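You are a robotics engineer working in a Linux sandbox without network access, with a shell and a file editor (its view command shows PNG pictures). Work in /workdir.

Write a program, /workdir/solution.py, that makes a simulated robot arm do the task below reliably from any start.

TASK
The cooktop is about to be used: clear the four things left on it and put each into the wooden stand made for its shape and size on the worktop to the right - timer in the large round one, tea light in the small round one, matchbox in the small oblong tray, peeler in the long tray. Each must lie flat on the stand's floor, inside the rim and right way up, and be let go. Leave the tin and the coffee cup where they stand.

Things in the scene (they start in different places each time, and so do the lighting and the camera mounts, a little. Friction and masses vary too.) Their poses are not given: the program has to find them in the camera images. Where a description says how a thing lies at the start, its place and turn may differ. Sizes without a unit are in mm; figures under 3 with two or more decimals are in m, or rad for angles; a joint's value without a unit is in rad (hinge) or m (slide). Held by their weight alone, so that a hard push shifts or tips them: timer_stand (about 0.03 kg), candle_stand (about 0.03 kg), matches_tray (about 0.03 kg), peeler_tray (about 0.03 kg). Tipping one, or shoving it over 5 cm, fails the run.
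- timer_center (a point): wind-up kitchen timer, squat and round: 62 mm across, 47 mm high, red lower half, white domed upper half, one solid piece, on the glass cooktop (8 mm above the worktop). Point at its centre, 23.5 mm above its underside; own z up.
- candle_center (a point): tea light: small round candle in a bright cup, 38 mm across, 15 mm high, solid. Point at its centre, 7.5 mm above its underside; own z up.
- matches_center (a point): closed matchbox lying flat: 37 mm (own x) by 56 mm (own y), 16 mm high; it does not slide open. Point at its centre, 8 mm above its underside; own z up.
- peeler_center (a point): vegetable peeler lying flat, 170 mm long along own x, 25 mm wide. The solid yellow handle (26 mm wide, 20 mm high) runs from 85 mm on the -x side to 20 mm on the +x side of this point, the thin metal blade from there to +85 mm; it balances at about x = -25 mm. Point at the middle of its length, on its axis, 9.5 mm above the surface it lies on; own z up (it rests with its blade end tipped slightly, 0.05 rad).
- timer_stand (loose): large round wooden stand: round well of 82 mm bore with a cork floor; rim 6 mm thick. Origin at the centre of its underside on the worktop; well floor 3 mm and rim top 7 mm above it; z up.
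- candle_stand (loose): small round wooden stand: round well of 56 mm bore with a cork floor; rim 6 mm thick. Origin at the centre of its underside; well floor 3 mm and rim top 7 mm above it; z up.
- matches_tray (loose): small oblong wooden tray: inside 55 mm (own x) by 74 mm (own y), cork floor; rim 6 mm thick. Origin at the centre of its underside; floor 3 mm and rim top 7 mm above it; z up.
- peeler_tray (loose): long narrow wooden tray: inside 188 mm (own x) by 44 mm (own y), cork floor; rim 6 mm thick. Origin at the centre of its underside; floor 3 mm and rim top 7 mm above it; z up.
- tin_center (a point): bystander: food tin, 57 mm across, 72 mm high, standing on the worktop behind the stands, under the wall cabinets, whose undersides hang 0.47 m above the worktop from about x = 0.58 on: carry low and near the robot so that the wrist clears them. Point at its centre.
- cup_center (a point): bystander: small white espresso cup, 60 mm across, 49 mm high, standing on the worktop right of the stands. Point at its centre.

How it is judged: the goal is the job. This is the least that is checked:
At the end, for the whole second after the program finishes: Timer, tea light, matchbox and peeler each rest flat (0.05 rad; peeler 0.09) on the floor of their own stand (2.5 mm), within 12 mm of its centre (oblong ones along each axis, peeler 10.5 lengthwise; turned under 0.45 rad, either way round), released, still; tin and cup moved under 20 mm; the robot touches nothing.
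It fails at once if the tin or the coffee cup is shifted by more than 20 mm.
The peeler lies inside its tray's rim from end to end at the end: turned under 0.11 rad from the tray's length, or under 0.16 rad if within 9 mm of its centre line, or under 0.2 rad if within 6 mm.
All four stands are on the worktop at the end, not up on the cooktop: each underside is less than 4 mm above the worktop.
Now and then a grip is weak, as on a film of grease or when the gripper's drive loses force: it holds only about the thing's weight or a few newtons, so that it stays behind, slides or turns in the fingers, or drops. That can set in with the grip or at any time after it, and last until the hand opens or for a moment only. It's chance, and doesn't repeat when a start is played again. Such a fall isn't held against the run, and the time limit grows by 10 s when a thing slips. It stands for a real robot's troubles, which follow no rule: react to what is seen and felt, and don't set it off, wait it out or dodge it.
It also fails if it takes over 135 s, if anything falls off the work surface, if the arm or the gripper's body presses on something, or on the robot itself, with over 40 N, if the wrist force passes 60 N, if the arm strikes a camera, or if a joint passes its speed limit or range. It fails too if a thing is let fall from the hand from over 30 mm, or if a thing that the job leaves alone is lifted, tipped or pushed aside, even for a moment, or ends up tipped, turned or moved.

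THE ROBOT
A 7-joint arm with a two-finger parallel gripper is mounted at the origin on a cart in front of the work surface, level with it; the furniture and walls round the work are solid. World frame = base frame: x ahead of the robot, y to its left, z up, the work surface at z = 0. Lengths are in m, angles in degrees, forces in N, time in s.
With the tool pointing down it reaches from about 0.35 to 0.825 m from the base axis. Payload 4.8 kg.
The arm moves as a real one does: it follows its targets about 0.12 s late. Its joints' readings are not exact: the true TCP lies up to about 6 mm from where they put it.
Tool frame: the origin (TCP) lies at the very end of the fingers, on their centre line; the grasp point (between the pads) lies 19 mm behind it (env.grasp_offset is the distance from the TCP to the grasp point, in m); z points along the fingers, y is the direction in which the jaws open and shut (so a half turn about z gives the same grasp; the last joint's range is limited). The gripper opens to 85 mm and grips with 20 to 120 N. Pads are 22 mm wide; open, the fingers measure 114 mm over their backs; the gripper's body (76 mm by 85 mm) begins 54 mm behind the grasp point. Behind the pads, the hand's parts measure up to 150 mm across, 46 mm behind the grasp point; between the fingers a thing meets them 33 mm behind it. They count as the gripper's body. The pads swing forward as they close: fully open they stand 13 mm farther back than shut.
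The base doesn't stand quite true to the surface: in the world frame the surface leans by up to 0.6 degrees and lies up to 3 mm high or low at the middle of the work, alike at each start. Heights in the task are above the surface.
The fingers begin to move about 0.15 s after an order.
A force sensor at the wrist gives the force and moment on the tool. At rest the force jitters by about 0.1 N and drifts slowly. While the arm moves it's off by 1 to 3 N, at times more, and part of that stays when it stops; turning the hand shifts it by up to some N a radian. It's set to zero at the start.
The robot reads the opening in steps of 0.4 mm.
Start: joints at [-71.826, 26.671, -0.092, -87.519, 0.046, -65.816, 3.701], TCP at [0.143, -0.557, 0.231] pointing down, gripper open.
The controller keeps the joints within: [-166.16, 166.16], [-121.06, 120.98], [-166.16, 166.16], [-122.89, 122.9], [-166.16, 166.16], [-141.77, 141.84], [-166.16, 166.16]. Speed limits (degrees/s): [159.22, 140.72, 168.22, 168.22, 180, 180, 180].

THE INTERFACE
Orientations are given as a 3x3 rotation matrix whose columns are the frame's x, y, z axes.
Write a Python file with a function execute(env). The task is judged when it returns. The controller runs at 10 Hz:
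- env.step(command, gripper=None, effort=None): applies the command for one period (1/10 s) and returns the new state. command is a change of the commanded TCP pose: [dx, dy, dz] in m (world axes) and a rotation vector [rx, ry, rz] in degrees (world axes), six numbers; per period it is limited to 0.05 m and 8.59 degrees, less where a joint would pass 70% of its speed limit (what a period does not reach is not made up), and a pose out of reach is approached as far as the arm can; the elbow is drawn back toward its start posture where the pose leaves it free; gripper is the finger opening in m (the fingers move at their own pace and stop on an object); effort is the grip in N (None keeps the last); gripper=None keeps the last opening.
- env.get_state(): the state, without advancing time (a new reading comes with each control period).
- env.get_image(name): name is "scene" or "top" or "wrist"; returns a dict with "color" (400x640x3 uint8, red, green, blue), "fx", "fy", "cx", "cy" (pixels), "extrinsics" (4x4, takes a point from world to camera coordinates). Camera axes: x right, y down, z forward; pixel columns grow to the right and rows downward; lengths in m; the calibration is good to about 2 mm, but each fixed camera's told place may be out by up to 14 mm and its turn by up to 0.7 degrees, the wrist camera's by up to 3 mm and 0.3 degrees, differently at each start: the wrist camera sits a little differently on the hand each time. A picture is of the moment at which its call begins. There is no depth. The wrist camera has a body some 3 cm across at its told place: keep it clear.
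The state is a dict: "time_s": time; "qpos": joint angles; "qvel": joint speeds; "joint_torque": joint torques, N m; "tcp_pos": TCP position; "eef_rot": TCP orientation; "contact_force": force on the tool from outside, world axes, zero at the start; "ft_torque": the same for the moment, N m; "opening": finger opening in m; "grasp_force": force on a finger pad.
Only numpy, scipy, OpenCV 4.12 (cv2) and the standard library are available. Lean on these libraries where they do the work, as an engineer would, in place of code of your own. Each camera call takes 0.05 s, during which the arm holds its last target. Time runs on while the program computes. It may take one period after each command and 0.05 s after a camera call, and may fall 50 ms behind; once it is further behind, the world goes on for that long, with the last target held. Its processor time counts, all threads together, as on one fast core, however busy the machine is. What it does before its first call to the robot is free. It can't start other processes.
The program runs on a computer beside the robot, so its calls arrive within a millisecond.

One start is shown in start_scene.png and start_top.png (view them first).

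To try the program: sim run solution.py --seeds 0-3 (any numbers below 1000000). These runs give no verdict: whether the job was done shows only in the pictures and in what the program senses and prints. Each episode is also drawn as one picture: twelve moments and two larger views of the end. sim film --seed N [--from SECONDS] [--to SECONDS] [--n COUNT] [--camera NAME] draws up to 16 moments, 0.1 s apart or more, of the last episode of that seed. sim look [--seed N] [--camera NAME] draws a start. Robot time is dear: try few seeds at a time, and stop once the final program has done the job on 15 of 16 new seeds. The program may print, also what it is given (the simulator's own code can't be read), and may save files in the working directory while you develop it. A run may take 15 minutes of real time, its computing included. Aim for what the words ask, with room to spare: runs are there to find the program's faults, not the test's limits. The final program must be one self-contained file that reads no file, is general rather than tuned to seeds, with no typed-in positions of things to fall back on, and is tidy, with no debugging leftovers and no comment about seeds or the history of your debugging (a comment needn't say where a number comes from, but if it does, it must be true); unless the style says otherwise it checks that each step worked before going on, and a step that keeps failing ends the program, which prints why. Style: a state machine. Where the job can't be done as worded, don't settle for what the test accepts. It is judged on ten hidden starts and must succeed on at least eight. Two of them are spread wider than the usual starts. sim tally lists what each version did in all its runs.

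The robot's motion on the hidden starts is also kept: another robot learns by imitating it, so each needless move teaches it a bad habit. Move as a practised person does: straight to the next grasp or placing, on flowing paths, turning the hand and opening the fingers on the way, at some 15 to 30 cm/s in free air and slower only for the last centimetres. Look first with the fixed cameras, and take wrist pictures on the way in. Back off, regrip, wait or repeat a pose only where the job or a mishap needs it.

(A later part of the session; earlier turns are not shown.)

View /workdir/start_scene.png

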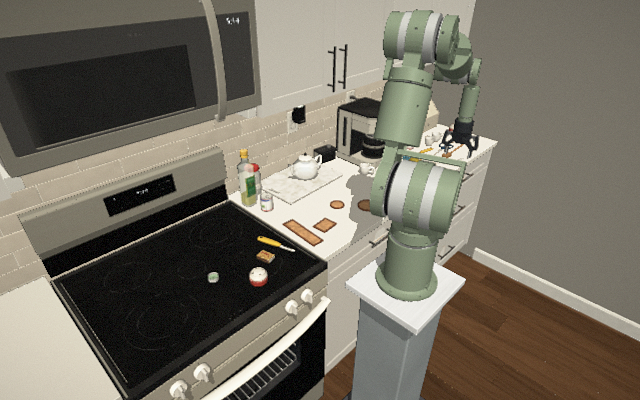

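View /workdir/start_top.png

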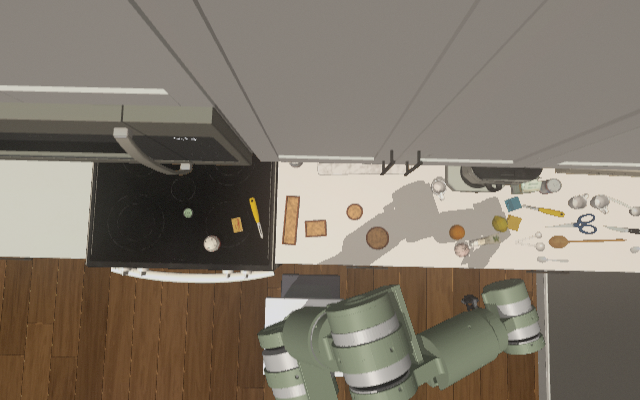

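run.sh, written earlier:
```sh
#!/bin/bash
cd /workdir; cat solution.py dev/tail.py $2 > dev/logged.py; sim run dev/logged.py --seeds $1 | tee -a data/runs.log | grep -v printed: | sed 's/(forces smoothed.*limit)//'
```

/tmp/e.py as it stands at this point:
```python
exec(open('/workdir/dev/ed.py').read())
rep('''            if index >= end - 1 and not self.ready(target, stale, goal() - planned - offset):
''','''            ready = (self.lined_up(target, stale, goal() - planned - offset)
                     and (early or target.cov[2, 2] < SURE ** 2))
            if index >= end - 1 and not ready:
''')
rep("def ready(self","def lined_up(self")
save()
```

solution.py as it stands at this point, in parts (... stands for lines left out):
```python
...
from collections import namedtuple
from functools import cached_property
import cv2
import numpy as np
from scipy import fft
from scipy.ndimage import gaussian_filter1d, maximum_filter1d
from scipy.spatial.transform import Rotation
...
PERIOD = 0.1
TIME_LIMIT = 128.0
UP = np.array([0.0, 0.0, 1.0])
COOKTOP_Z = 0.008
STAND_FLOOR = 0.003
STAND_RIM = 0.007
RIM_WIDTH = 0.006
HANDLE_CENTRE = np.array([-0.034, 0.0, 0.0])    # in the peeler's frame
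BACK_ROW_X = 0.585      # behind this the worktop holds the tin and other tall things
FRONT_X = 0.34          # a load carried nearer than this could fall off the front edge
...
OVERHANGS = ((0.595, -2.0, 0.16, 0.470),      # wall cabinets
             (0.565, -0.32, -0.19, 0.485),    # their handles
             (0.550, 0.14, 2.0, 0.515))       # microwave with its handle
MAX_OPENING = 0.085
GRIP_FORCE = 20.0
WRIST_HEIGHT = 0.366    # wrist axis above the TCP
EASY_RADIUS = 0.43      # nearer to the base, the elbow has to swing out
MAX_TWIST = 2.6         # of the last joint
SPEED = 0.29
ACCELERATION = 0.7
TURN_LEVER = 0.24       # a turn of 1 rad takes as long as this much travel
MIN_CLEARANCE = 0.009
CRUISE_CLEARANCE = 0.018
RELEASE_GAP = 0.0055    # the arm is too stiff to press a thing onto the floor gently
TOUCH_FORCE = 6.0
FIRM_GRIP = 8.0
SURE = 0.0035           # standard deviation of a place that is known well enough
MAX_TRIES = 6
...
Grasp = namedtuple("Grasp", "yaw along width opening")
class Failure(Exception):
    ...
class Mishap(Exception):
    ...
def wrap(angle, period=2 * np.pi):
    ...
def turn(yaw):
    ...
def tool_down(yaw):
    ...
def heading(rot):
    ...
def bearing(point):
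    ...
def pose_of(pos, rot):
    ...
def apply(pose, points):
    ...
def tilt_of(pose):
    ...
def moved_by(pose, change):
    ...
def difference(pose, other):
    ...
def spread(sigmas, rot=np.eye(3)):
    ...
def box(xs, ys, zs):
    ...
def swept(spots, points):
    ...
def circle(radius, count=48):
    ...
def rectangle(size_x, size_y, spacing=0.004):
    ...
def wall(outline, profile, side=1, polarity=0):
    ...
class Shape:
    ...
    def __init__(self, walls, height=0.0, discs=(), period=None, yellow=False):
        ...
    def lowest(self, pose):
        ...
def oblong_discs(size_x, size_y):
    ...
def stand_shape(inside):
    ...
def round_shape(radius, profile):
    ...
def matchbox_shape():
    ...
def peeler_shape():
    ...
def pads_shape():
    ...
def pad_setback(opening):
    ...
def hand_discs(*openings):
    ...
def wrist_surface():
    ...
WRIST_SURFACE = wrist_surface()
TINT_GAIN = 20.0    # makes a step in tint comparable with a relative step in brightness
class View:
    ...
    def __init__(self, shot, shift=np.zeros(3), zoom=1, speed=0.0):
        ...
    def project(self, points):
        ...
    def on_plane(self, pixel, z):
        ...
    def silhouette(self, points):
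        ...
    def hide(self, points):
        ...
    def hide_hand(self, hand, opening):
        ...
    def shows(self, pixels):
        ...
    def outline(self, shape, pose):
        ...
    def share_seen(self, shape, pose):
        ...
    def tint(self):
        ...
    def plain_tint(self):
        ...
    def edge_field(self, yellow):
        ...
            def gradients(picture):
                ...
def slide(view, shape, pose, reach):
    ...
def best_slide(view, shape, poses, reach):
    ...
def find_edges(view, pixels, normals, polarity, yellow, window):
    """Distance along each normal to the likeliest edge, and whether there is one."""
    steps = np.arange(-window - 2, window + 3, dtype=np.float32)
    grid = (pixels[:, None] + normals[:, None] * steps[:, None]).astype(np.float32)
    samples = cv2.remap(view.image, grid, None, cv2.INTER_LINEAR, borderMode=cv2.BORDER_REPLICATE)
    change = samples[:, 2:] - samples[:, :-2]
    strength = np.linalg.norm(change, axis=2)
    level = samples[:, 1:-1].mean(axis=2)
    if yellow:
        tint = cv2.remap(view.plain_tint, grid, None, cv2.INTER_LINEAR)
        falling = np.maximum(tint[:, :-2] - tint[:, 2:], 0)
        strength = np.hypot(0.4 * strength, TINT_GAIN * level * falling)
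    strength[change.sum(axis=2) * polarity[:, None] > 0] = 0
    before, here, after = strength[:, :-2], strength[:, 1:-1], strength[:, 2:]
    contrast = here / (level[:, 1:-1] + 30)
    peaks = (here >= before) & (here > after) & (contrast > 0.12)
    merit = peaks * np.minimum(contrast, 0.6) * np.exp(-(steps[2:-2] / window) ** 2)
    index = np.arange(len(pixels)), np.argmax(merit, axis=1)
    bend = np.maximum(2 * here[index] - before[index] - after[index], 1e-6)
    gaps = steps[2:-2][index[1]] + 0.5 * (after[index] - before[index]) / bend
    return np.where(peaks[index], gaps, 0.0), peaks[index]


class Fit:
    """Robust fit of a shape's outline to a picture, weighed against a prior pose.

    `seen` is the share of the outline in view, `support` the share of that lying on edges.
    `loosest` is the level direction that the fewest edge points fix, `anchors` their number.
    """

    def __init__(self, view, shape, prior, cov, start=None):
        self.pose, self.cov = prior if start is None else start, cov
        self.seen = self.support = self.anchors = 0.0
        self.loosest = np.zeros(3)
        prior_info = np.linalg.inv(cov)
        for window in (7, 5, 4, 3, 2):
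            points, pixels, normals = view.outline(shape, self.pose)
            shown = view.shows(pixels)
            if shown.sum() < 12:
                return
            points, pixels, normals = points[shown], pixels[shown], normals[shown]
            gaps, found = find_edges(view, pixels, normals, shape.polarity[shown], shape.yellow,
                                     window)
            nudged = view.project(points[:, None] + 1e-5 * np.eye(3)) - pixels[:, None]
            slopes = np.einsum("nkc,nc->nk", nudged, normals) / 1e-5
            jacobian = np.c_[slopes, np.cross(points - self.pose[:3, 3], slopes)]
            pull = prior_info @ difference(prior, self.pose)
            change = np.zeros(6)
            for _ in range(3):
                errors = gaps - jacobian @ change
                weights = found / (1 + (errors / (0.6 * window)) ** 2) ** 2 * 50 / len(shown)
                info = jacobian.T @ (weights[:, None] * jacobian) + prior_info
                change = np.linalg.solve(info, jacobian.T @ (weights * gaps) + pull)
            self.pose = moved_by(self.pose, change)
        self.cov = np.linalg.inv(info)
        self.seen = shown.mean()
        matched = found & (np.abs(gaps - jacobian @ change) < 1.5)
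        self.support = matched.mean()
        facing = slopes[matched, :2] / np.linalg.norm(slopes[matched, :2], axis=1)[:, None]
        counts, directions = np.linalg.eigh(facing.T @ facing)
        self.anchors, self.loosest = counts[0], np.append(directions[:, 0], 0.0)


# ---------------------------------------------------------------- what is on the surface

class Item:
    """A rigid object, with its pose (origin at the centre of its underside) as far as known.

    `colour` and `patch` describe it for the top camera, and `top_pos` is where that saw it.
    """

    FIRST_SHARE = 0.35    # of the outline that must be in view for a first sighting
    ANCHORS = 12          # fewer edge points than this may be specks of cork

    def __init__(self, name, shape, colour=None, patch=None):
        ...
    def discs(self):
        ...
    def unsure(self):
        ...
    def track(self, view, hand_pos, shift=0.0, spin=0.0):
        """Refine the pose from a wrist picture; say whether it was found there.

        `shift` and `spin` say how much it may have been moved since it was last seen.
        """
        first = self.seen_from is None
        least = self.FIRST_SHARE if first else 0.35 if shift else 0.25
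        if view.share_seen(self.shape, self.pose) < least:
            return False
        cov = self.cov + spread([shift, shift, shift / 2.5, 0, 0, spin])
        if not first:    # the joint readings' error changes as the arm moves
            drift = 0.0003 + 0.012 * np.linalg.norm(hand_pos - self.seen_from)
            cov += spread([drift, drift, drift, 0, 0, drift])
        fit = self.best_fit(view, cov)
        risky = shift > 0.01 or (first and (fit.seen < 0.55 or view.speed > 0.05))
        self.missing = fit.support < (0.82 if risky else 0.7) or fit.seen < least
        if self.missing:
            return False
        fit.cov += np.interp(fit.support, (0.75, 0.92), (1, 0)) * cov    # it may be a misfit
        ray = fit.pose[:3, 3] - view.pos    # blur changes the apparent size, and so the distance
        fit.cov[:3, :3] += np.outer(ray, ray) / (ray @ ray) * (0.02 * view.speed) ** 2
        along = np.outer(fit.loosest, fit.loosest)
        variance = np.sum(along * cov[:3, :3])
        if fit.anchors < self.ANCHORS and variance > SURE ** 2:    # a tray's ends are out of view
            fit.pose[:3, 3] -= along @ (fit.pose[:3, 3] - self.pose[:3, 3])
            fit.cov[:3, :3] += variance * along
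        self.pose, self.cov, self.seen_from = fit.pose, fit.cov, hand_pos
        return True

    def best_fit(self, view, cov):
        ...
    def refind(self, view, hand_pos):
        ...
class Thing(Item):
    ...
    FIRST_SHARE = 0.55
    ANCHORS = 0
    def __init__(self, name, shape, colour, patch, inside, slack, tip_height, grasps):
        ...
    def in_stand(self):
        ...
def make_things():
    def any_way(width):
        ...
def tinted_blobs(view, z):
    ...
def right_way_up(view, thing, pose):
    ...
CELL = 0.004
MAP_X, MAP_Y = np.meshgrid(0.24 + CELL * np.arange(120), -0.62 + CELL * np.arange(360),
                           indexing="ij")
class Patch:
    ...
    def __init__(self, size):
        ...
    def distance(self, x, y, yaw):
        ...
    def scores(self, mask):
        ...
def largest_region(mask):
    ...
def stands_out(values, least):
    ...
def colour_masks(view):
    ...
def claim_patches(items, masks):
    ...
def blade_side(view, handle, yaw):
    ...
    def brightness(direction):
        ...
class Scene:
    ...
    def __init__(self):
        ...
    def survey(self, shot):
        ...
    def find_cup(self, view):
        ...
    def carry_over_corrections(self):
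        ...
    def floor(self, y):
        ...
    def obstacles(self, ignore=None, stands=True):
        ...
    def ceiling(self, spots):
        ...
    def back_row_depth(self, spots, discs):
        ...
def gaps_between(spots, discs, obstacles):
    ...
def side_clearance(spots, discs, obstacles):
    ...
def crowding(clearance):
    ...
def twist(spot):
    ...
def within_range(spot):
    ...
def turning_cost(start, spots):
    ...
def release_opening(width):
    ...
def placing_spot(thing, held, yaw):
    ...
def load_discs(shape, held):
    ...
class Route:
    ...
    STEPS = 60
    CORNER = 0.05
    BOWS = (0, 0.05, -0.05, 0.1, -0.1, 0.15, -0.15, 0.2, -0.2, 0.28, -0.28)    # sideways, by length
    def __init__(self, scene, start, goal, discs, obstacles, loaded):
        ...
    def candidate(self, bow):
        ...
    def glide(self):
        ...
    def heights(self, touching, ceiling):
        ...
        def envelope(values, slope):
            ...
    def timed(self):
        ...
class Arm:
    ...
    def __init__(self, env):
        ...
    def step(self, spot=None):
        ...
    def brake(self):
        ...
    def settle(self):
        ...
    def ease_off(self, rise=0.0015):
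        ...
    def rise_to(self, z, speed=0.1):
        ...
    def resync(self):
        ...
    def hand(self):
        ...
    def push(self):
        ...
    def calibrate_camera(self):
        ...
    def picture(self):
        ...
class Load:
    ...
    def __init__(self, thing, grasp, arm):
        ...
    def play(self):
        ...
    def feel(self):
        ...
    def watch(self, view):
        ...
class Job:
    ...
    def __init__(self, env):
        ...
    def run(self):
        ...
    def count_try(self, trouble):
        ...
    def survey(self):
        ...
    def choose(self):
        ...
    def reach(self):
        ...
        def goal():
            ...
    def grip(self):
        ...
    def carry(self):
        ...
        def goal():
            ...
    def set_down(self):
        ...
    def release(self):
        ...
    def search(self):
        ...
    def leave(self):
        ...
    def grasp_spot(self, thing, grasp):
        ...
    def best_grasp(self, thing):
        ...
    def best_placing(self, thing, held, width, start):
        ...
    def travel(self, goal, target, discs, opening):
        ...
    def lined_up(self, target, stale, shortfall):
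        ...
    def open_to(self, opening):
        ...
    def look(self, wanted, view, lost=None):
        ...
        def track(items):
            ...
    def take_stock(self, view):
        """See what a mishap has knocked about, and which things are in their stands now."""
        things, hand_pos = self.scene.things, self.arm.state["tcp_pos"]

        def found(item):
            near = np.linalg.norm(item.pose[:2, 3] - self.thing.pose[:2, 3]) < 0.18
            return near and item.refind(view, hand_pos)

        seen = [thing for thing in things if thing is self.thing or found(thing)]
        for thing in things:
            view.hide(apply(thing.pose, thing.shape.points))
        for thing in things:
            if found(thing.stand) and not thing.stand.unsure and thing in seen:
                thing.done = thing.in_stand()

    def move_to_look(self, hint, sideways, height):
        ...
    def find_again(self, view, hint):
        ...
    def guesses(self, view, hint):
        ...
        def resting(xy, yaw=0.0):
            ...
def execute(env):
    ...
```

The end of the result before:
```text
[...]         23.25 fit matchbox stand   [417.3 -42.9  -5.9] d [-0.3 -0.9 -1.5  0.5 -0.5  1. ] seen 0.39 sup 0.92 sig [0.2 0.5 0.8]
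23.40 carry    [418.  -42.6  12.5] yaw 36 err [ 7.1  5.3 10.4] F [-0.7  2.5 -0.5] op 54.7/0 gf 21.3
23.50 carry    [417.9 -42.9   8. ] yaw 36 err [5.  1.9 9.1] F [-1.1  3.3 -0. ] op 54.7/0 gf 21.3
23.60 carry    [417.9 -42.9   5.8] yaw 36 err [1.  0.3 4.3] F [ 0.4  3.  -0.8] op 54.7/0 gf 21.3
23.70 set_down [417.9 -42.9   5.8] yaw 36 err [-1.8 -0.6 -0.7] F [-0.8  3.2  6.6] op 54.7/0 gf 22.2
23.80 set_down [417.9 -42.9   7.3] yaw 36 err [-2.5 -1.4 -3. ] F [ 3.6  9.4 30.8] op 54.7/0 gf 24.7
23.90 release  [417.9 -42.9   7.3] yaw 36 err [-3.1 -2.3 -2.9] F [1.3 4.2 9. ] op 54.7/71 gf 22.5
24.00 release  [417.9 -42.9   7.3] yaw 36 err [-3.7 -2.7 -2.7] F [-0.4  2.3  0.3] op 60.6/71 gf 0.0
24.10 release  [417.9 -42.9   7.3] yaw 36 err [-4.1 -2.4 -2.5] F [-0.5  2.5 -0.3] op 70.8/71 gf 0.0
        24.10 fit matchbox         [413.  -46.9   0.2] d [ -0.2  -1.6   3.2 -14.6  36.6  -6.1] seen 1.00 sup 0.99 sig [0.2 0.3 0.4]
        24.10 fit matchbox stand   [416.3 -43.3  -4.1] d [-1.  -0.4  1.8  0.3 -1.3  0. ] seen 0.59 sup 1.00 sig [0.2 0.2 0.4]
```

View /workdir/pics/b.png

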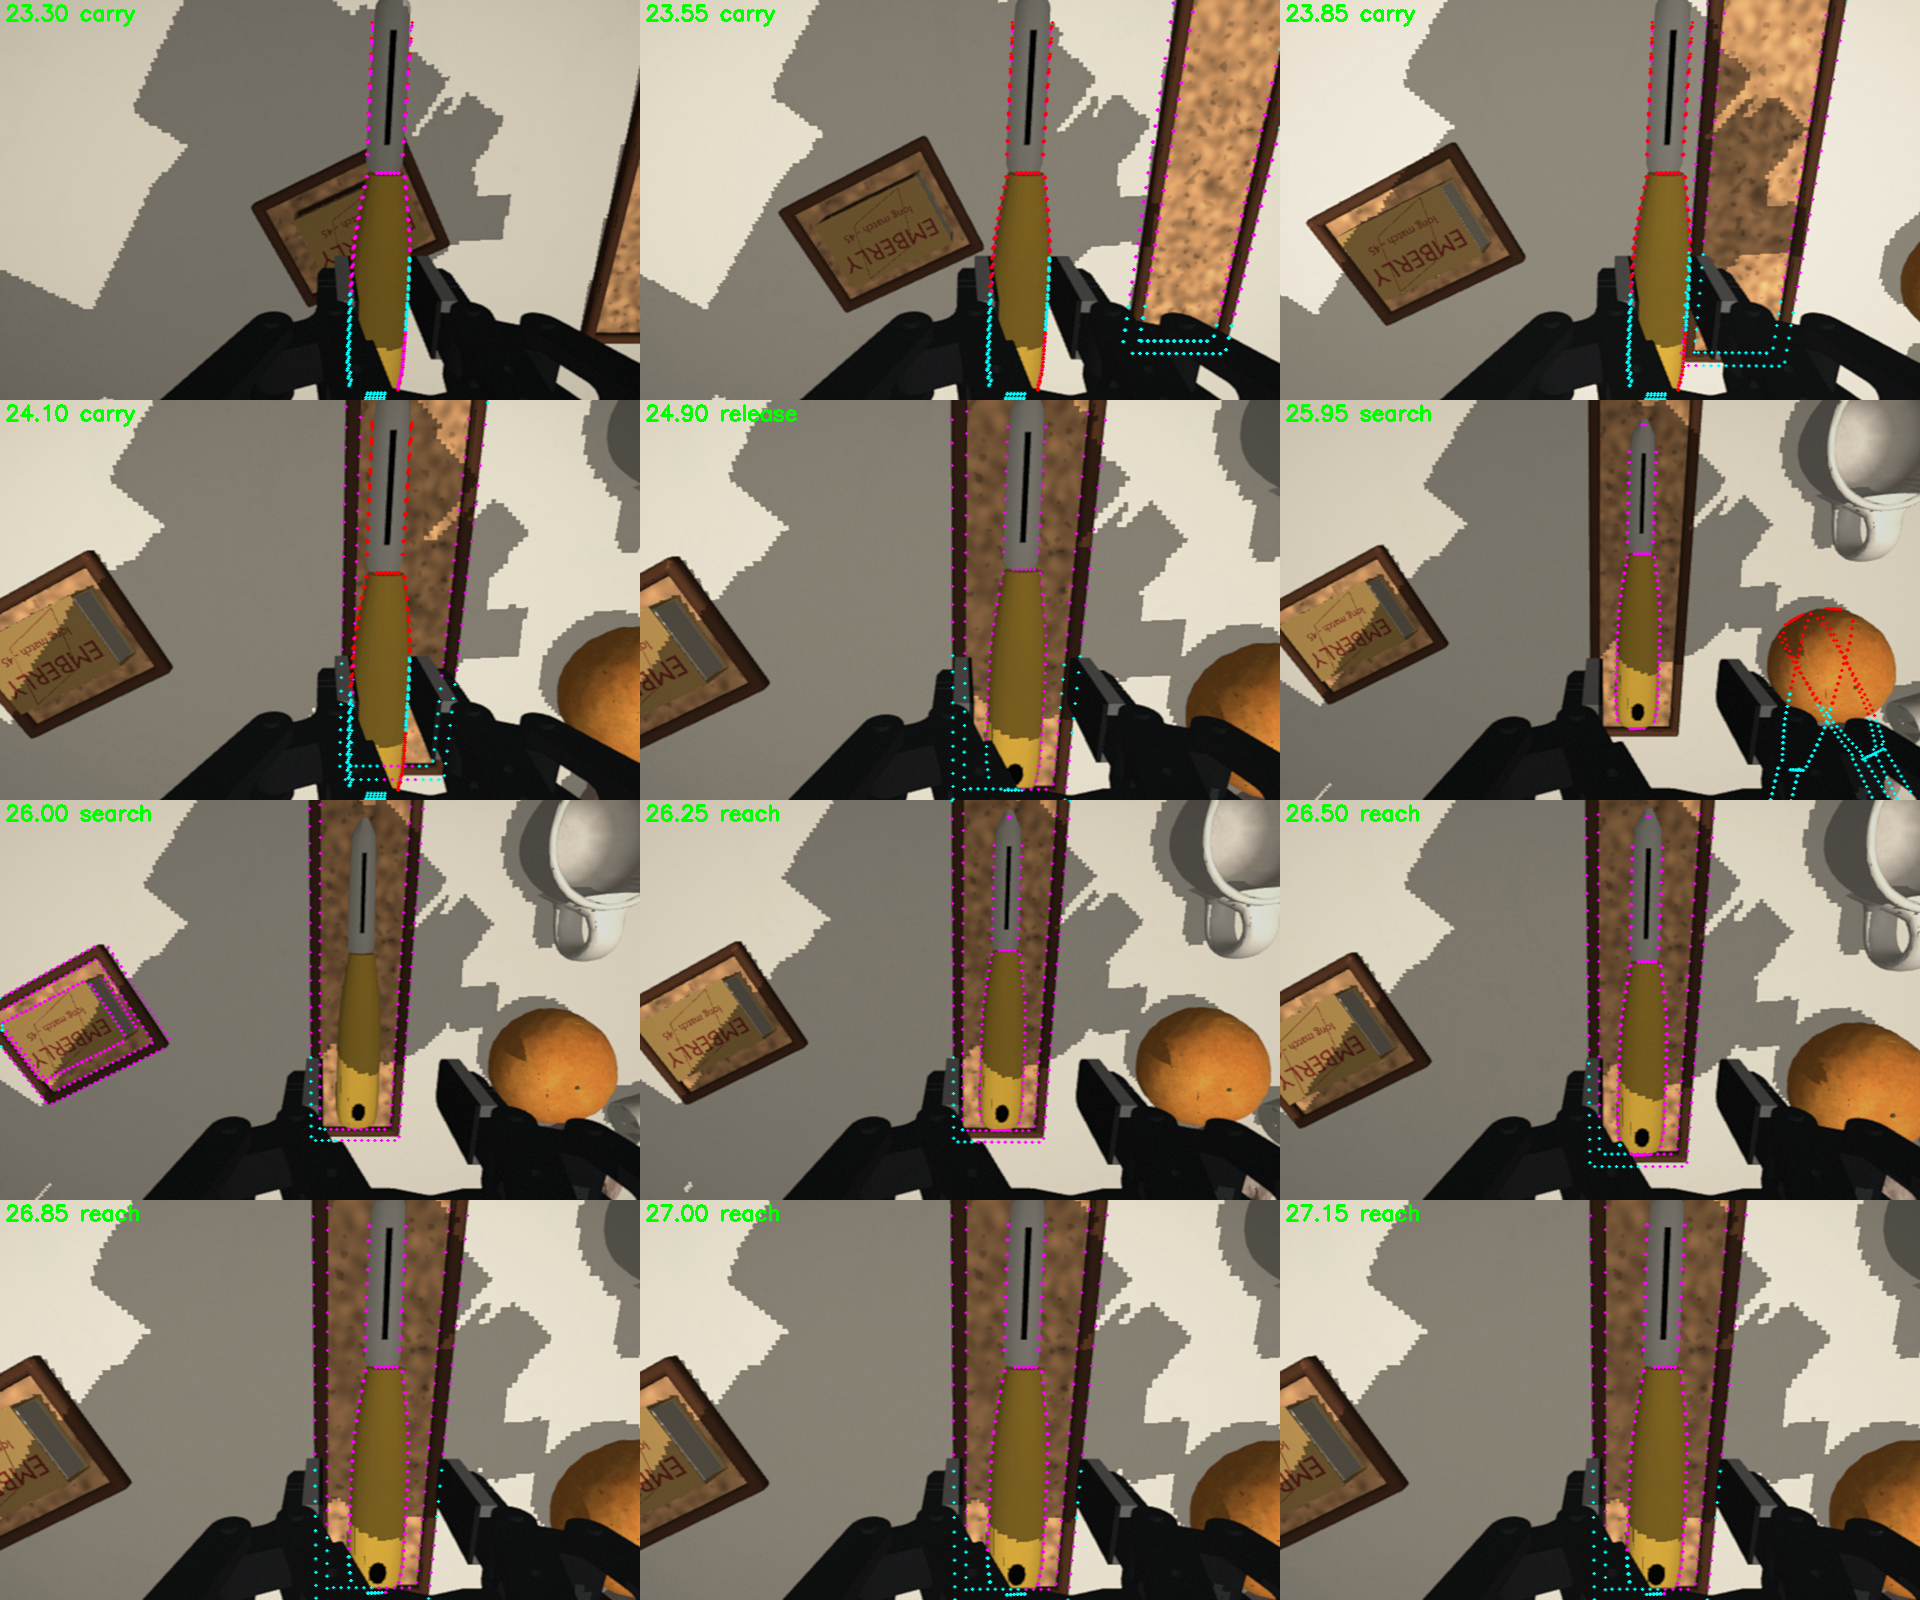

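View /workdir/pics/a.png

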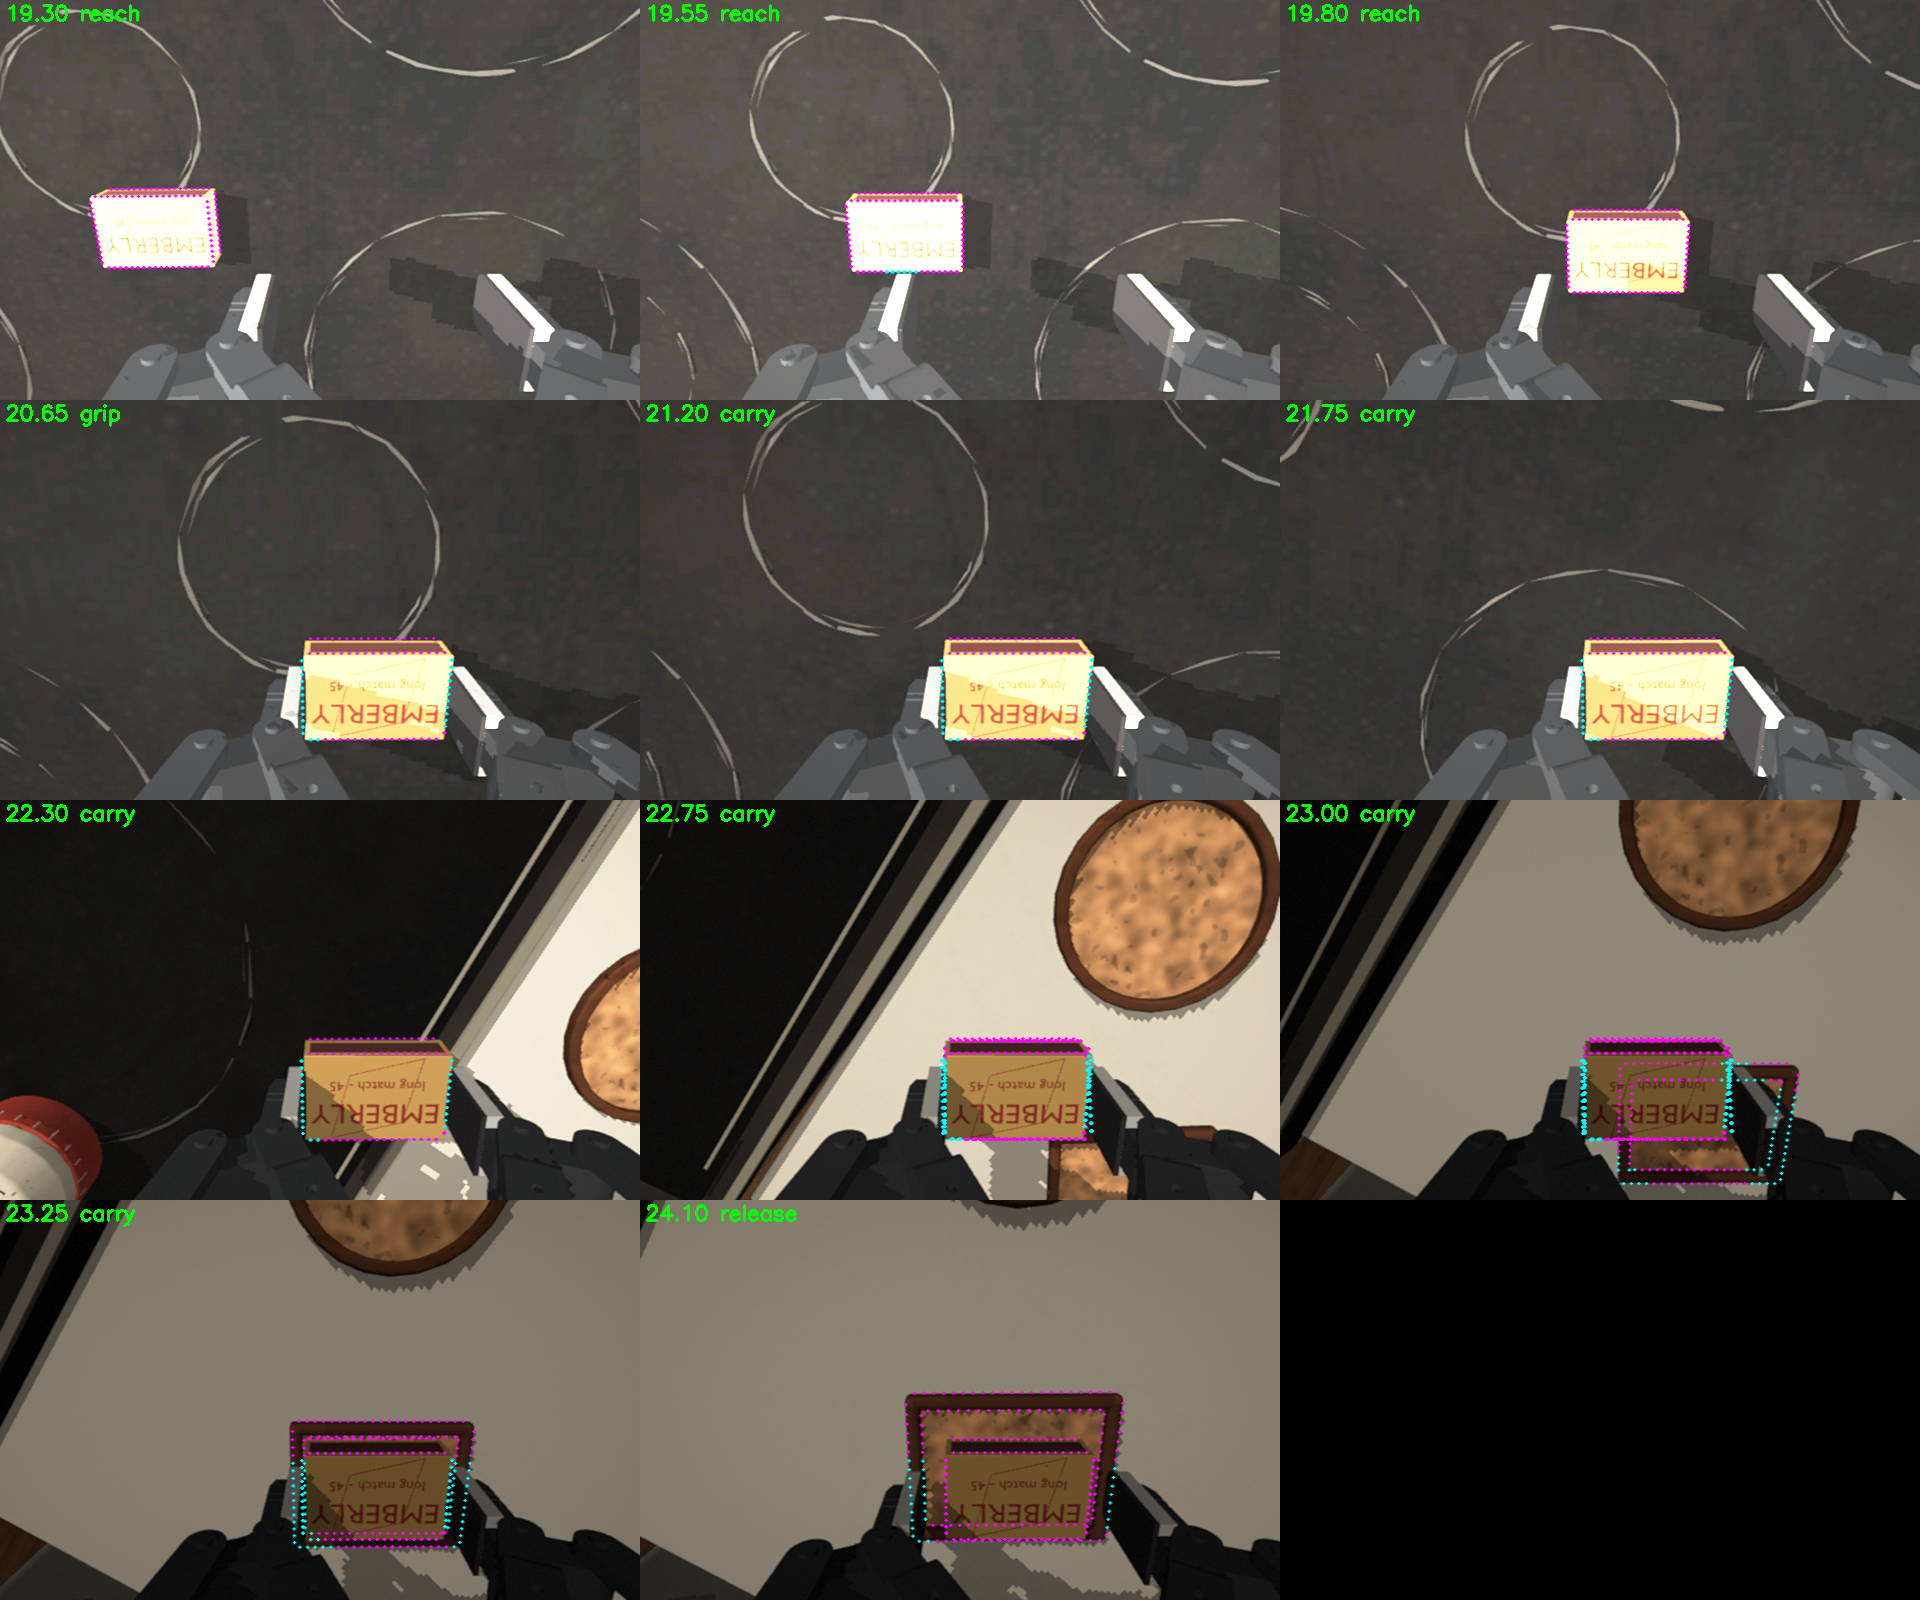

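```bash
cd /workdir && cat > /tmp/e.py <<'EOF'
exec(open('/workdir/dev/ed.py').read())
rep('"""Distance along each normal to the likeliest edge, and whether there is one."""','"""Distance along each normal to the likeliest edge, and its contrast (zero if none)."""')
rep("return np.where(peaks[index], gaps, 0.0), peaks[index]","return np.where(peaks[index], gaps, 0.0), peaks[index] * contrast[index]")
rep('''            gaps, found = find_edges(view, pixels, normals, shape.polarity[shown], shape.yellow,
                                     window)
''','''            gaps, contrast = find_edges(view, pixels, normals, shape.polarity[shown],
                                        shape.yellow, window)
            found = contrast > 0
''')
rep('''        facing = slopes[matched, :2] / np.linalg.norm(slopes[matched, :2], axis=1)[:, None]
''','''        facing = slopes[matched & (contrast > 0.33), :2]    # specks of cork are fainter
        facing /= np.linalg.norm(facing, axis=1)[:, None]
''')
rep("the fewest edge points fix,","the fewest strong edges fix,")
rep('''    ANCHORS = 12          # fewer edge points than this may be specks of cork
''','''    ANCHORS = 2.5         # strong edge points needed to fix it in any one direction
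''')
rep('''        fit.cov += np.interp(fit.support, (0.75, 0.92), (1, 0)) * cov    # it may be a misfit
        ray = fit.pose[:3, 3] - view.pos    # blur changes the apparent size, and so the distance
''','''        if blurred:    # it may be a misfit
            fit.cov += np.interp(fit.support, (0.75, 0.92), (1, 0)) * cov
        ray = fit.pose[:3, 3] - view.pos    # blur changes the apparent size, and so the distance
''')
rep('''        risky = shift > 0.01 or (first and (fit.seen < 0.55 or view.speed > 0.05))
''','''        blurred = view.speed > 0.05
        risky = shift > 0.01 or (first and (fit.seen < 0.55 or blurred))
''')
rep("found(thing.stand) and not thing.stand.unsure and thing in seen","found(thing.stand) and thing in seen")
save()
t=open('/workdir/dev/replay_reach.py').read().replace("(.35,12)","(.35,2.5)")
open('/workdir/dev/replay_reach.py','w').write(t)
EOF
python3 /tmp/e.py; python3 dev/replay_reach.py; awk 'length>100{print FILENAME":"NR": "$0}' solution.py
```

```text
e0 [ -2.1 -12.2   0. ] sig [1.6 0.9 4.9] 315283 matchbox 0 [-1.2 -4.1 -1.8]  True
e0 [5.  3.3 7. ] sig [2.5 2.1 3.8] 315283 matchbox 0.007 [ 4.6 -6.   9.8]  False
e0 [-3.2  8.3  7. ] sig [8.2 0.5 0.6] 388025 peeler stand 0.007 [-2.8 -0.1  0.1]  False
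e0 [4.  1.9 7. ] sig [1.1 0.4 1.5] 452352 peeler stand 0.007 [ 5.5  0.2 -0.1]  False
e0 [ 4.5 -3.3  7. ] sig [3.1 3.3 2.9] 725986 peeler 0.007 [ 1.4 -2.8  3.6]  False
e0 [-3.6  2.3 -9. ] sig [8.3 1.6 1.3] 737868 peeler stand -0.009 [-3.  -0.6 -0.1]  False
e0 [ 5.1 -1.1  0. ] sig [1.2 0.5 2.2] 765601 peeler stand 0 [ 2.9 -0.1  0.2]  False
e0 [-4.4 -5.   7. ] sig [1.2 0.5 2.2] 765601 peeler stand 0.007 [ 2.7 -0.1  0.1]  False
852 [-0.06   -0.0245  0.1446] [1.2812 1.1907 1.3029] [0.0063 0.0341 0.077  0.1138]
[2.3 2.7 2.9 3.2 4.9] 2.0 0.0
[1.7 2.  2.3 2.6 4.2] 3.0 30.0
```

```bash
cd /workdir && dev/run.sh 109,111,112,113 | grep -v drawn | cut -c1-300
```

```text
seed 109: ran (33.55 s)
  peaks : {'wrist_N': 12.27, 'joint_speed': 0.23}
        7.8 tea light off  -2.0  -1.3   4.3 yaw  -0.0 tilt 0.014 w 36.4 ['dz 5.3 F -0.5'] 
       15.8 matchbox  off   0.5  -1.9   2.8 yaw  -1.1 tilt 0.062 w 37.9 ['dz 8.7 F -0.2'] 
       24.8 peeler    off  -0.3   0.2   2.4 yaw   0.3 tilt 0.016 w 24.2 ['dz 6.7 F -0.4'] 
       31.4 timer     off  -1.6  -1.5   3.7 yaw  -0.0 tilt 0.004 w 61.0 ['dz 8.4 F -0.8'] 
    32.1 s: all four things are in their stands
      waits []
      log 765601 []
seed 111: ran (32.76 s, 0.06 s of it while the program computed)
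  peaks : {'wrist_N': 12.69, 'joint_speed': 0.26}
        7.2 matchbox  off   5.4   0.3   4.5 yaw  -0.7 tilt 0.051 w 54.7 ['dz 8.3 F -0.1'] slip [ -1.4   1.7   1.8  -1.9 -75.    1.4] doubt 2.0
       13.5 tea light off  -0.6  -0.3   4.6 yaw  -0.0 tilt 0.016 w 36.0 ['dz 7.8 F -0.1'] 
       21.2 peeler    off   1.2   0.1   2.0 yaw   0.0 tilt 0.018 w 24.2 ['dz 6.1 F -0.1'] 
       30.7 timer     off   3.0  -2.0   4.5 yaw   0.0 tilt 0.014 w 60.6 ['dz 7.4 F -0.7'] 
    31.4 s: all four things are in their stands
      waits [(16.1, 'reach')]
      log 301556 []
seed 112: ran (32.75 s)
  peaks : {'wrist_N': 20.08, 'joint_speed': 0.32}
        8.7 tea light off  -2.6  -1.2   4.5 yaw  -0.0 tilt 0.024 w 36.0 ['dz 6.1 F -0.5'] 
       14.8 matchbox  off  -0.3  -2.9   2.5 yaw  -0.5 tilt 0.027 w 37.9 ['dz 8.0 F -0.4'] 
       23.4 peeler    off  -2.6   1.0   4.6 yaw   0.2 tilt 0.002 w 24.2 ['dz 4.8 F -1.3'] 
       30.8 timer     off   4.8  -5.0   4.2 yaw  -0.0 tilt 0.002 w 61.4 ['dz 7.6 F -1.1'] 
    31.4 s: all four things are in their stands
      waits [(18.7, 'reach'), (30.4, 'carry')]
      log 80254 [(8.4, 'release', 16), (19.5, 'grip', 13), (26.9, 'grip', 20)]
seed 113: ran (32.62 s, 0.12 s of it while the program computed)
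  peaks : {'wrist_N': 21.9, 'joint_speed': 0.24}
        8.1 tea light off  -2.7  -2.1   4.0 yaw  -0.0 tilt 0.026 w 35.6 ['dz 7.8 F 0.1'] 
       14.4 matchbox  off   0.2   3.5   2.7 yaw  -0.2 tilt 0.017 w 37.9 ['dz 6.5 F -0.5'] 
       23.6 peeler    off   2.8  -5.1   2.0 yaw  -0.9 tilt 0.018 w 24.2 ['dz 8.8 F -0.3'] slip [-1.7  1.5  9.2 -2.6 -8.5 -3. ] doubt 2.0
       30.4 timer     off  -0.7  -1.7   3.6 yaw  -0.0 tilt 0.017 w 61.0 ['dz 6.3 F -1.9'] 
    31.1 s: all four things are in their stands
      waits []
      log 564113 [(27.8, 'grip', 22)]
4 run
```

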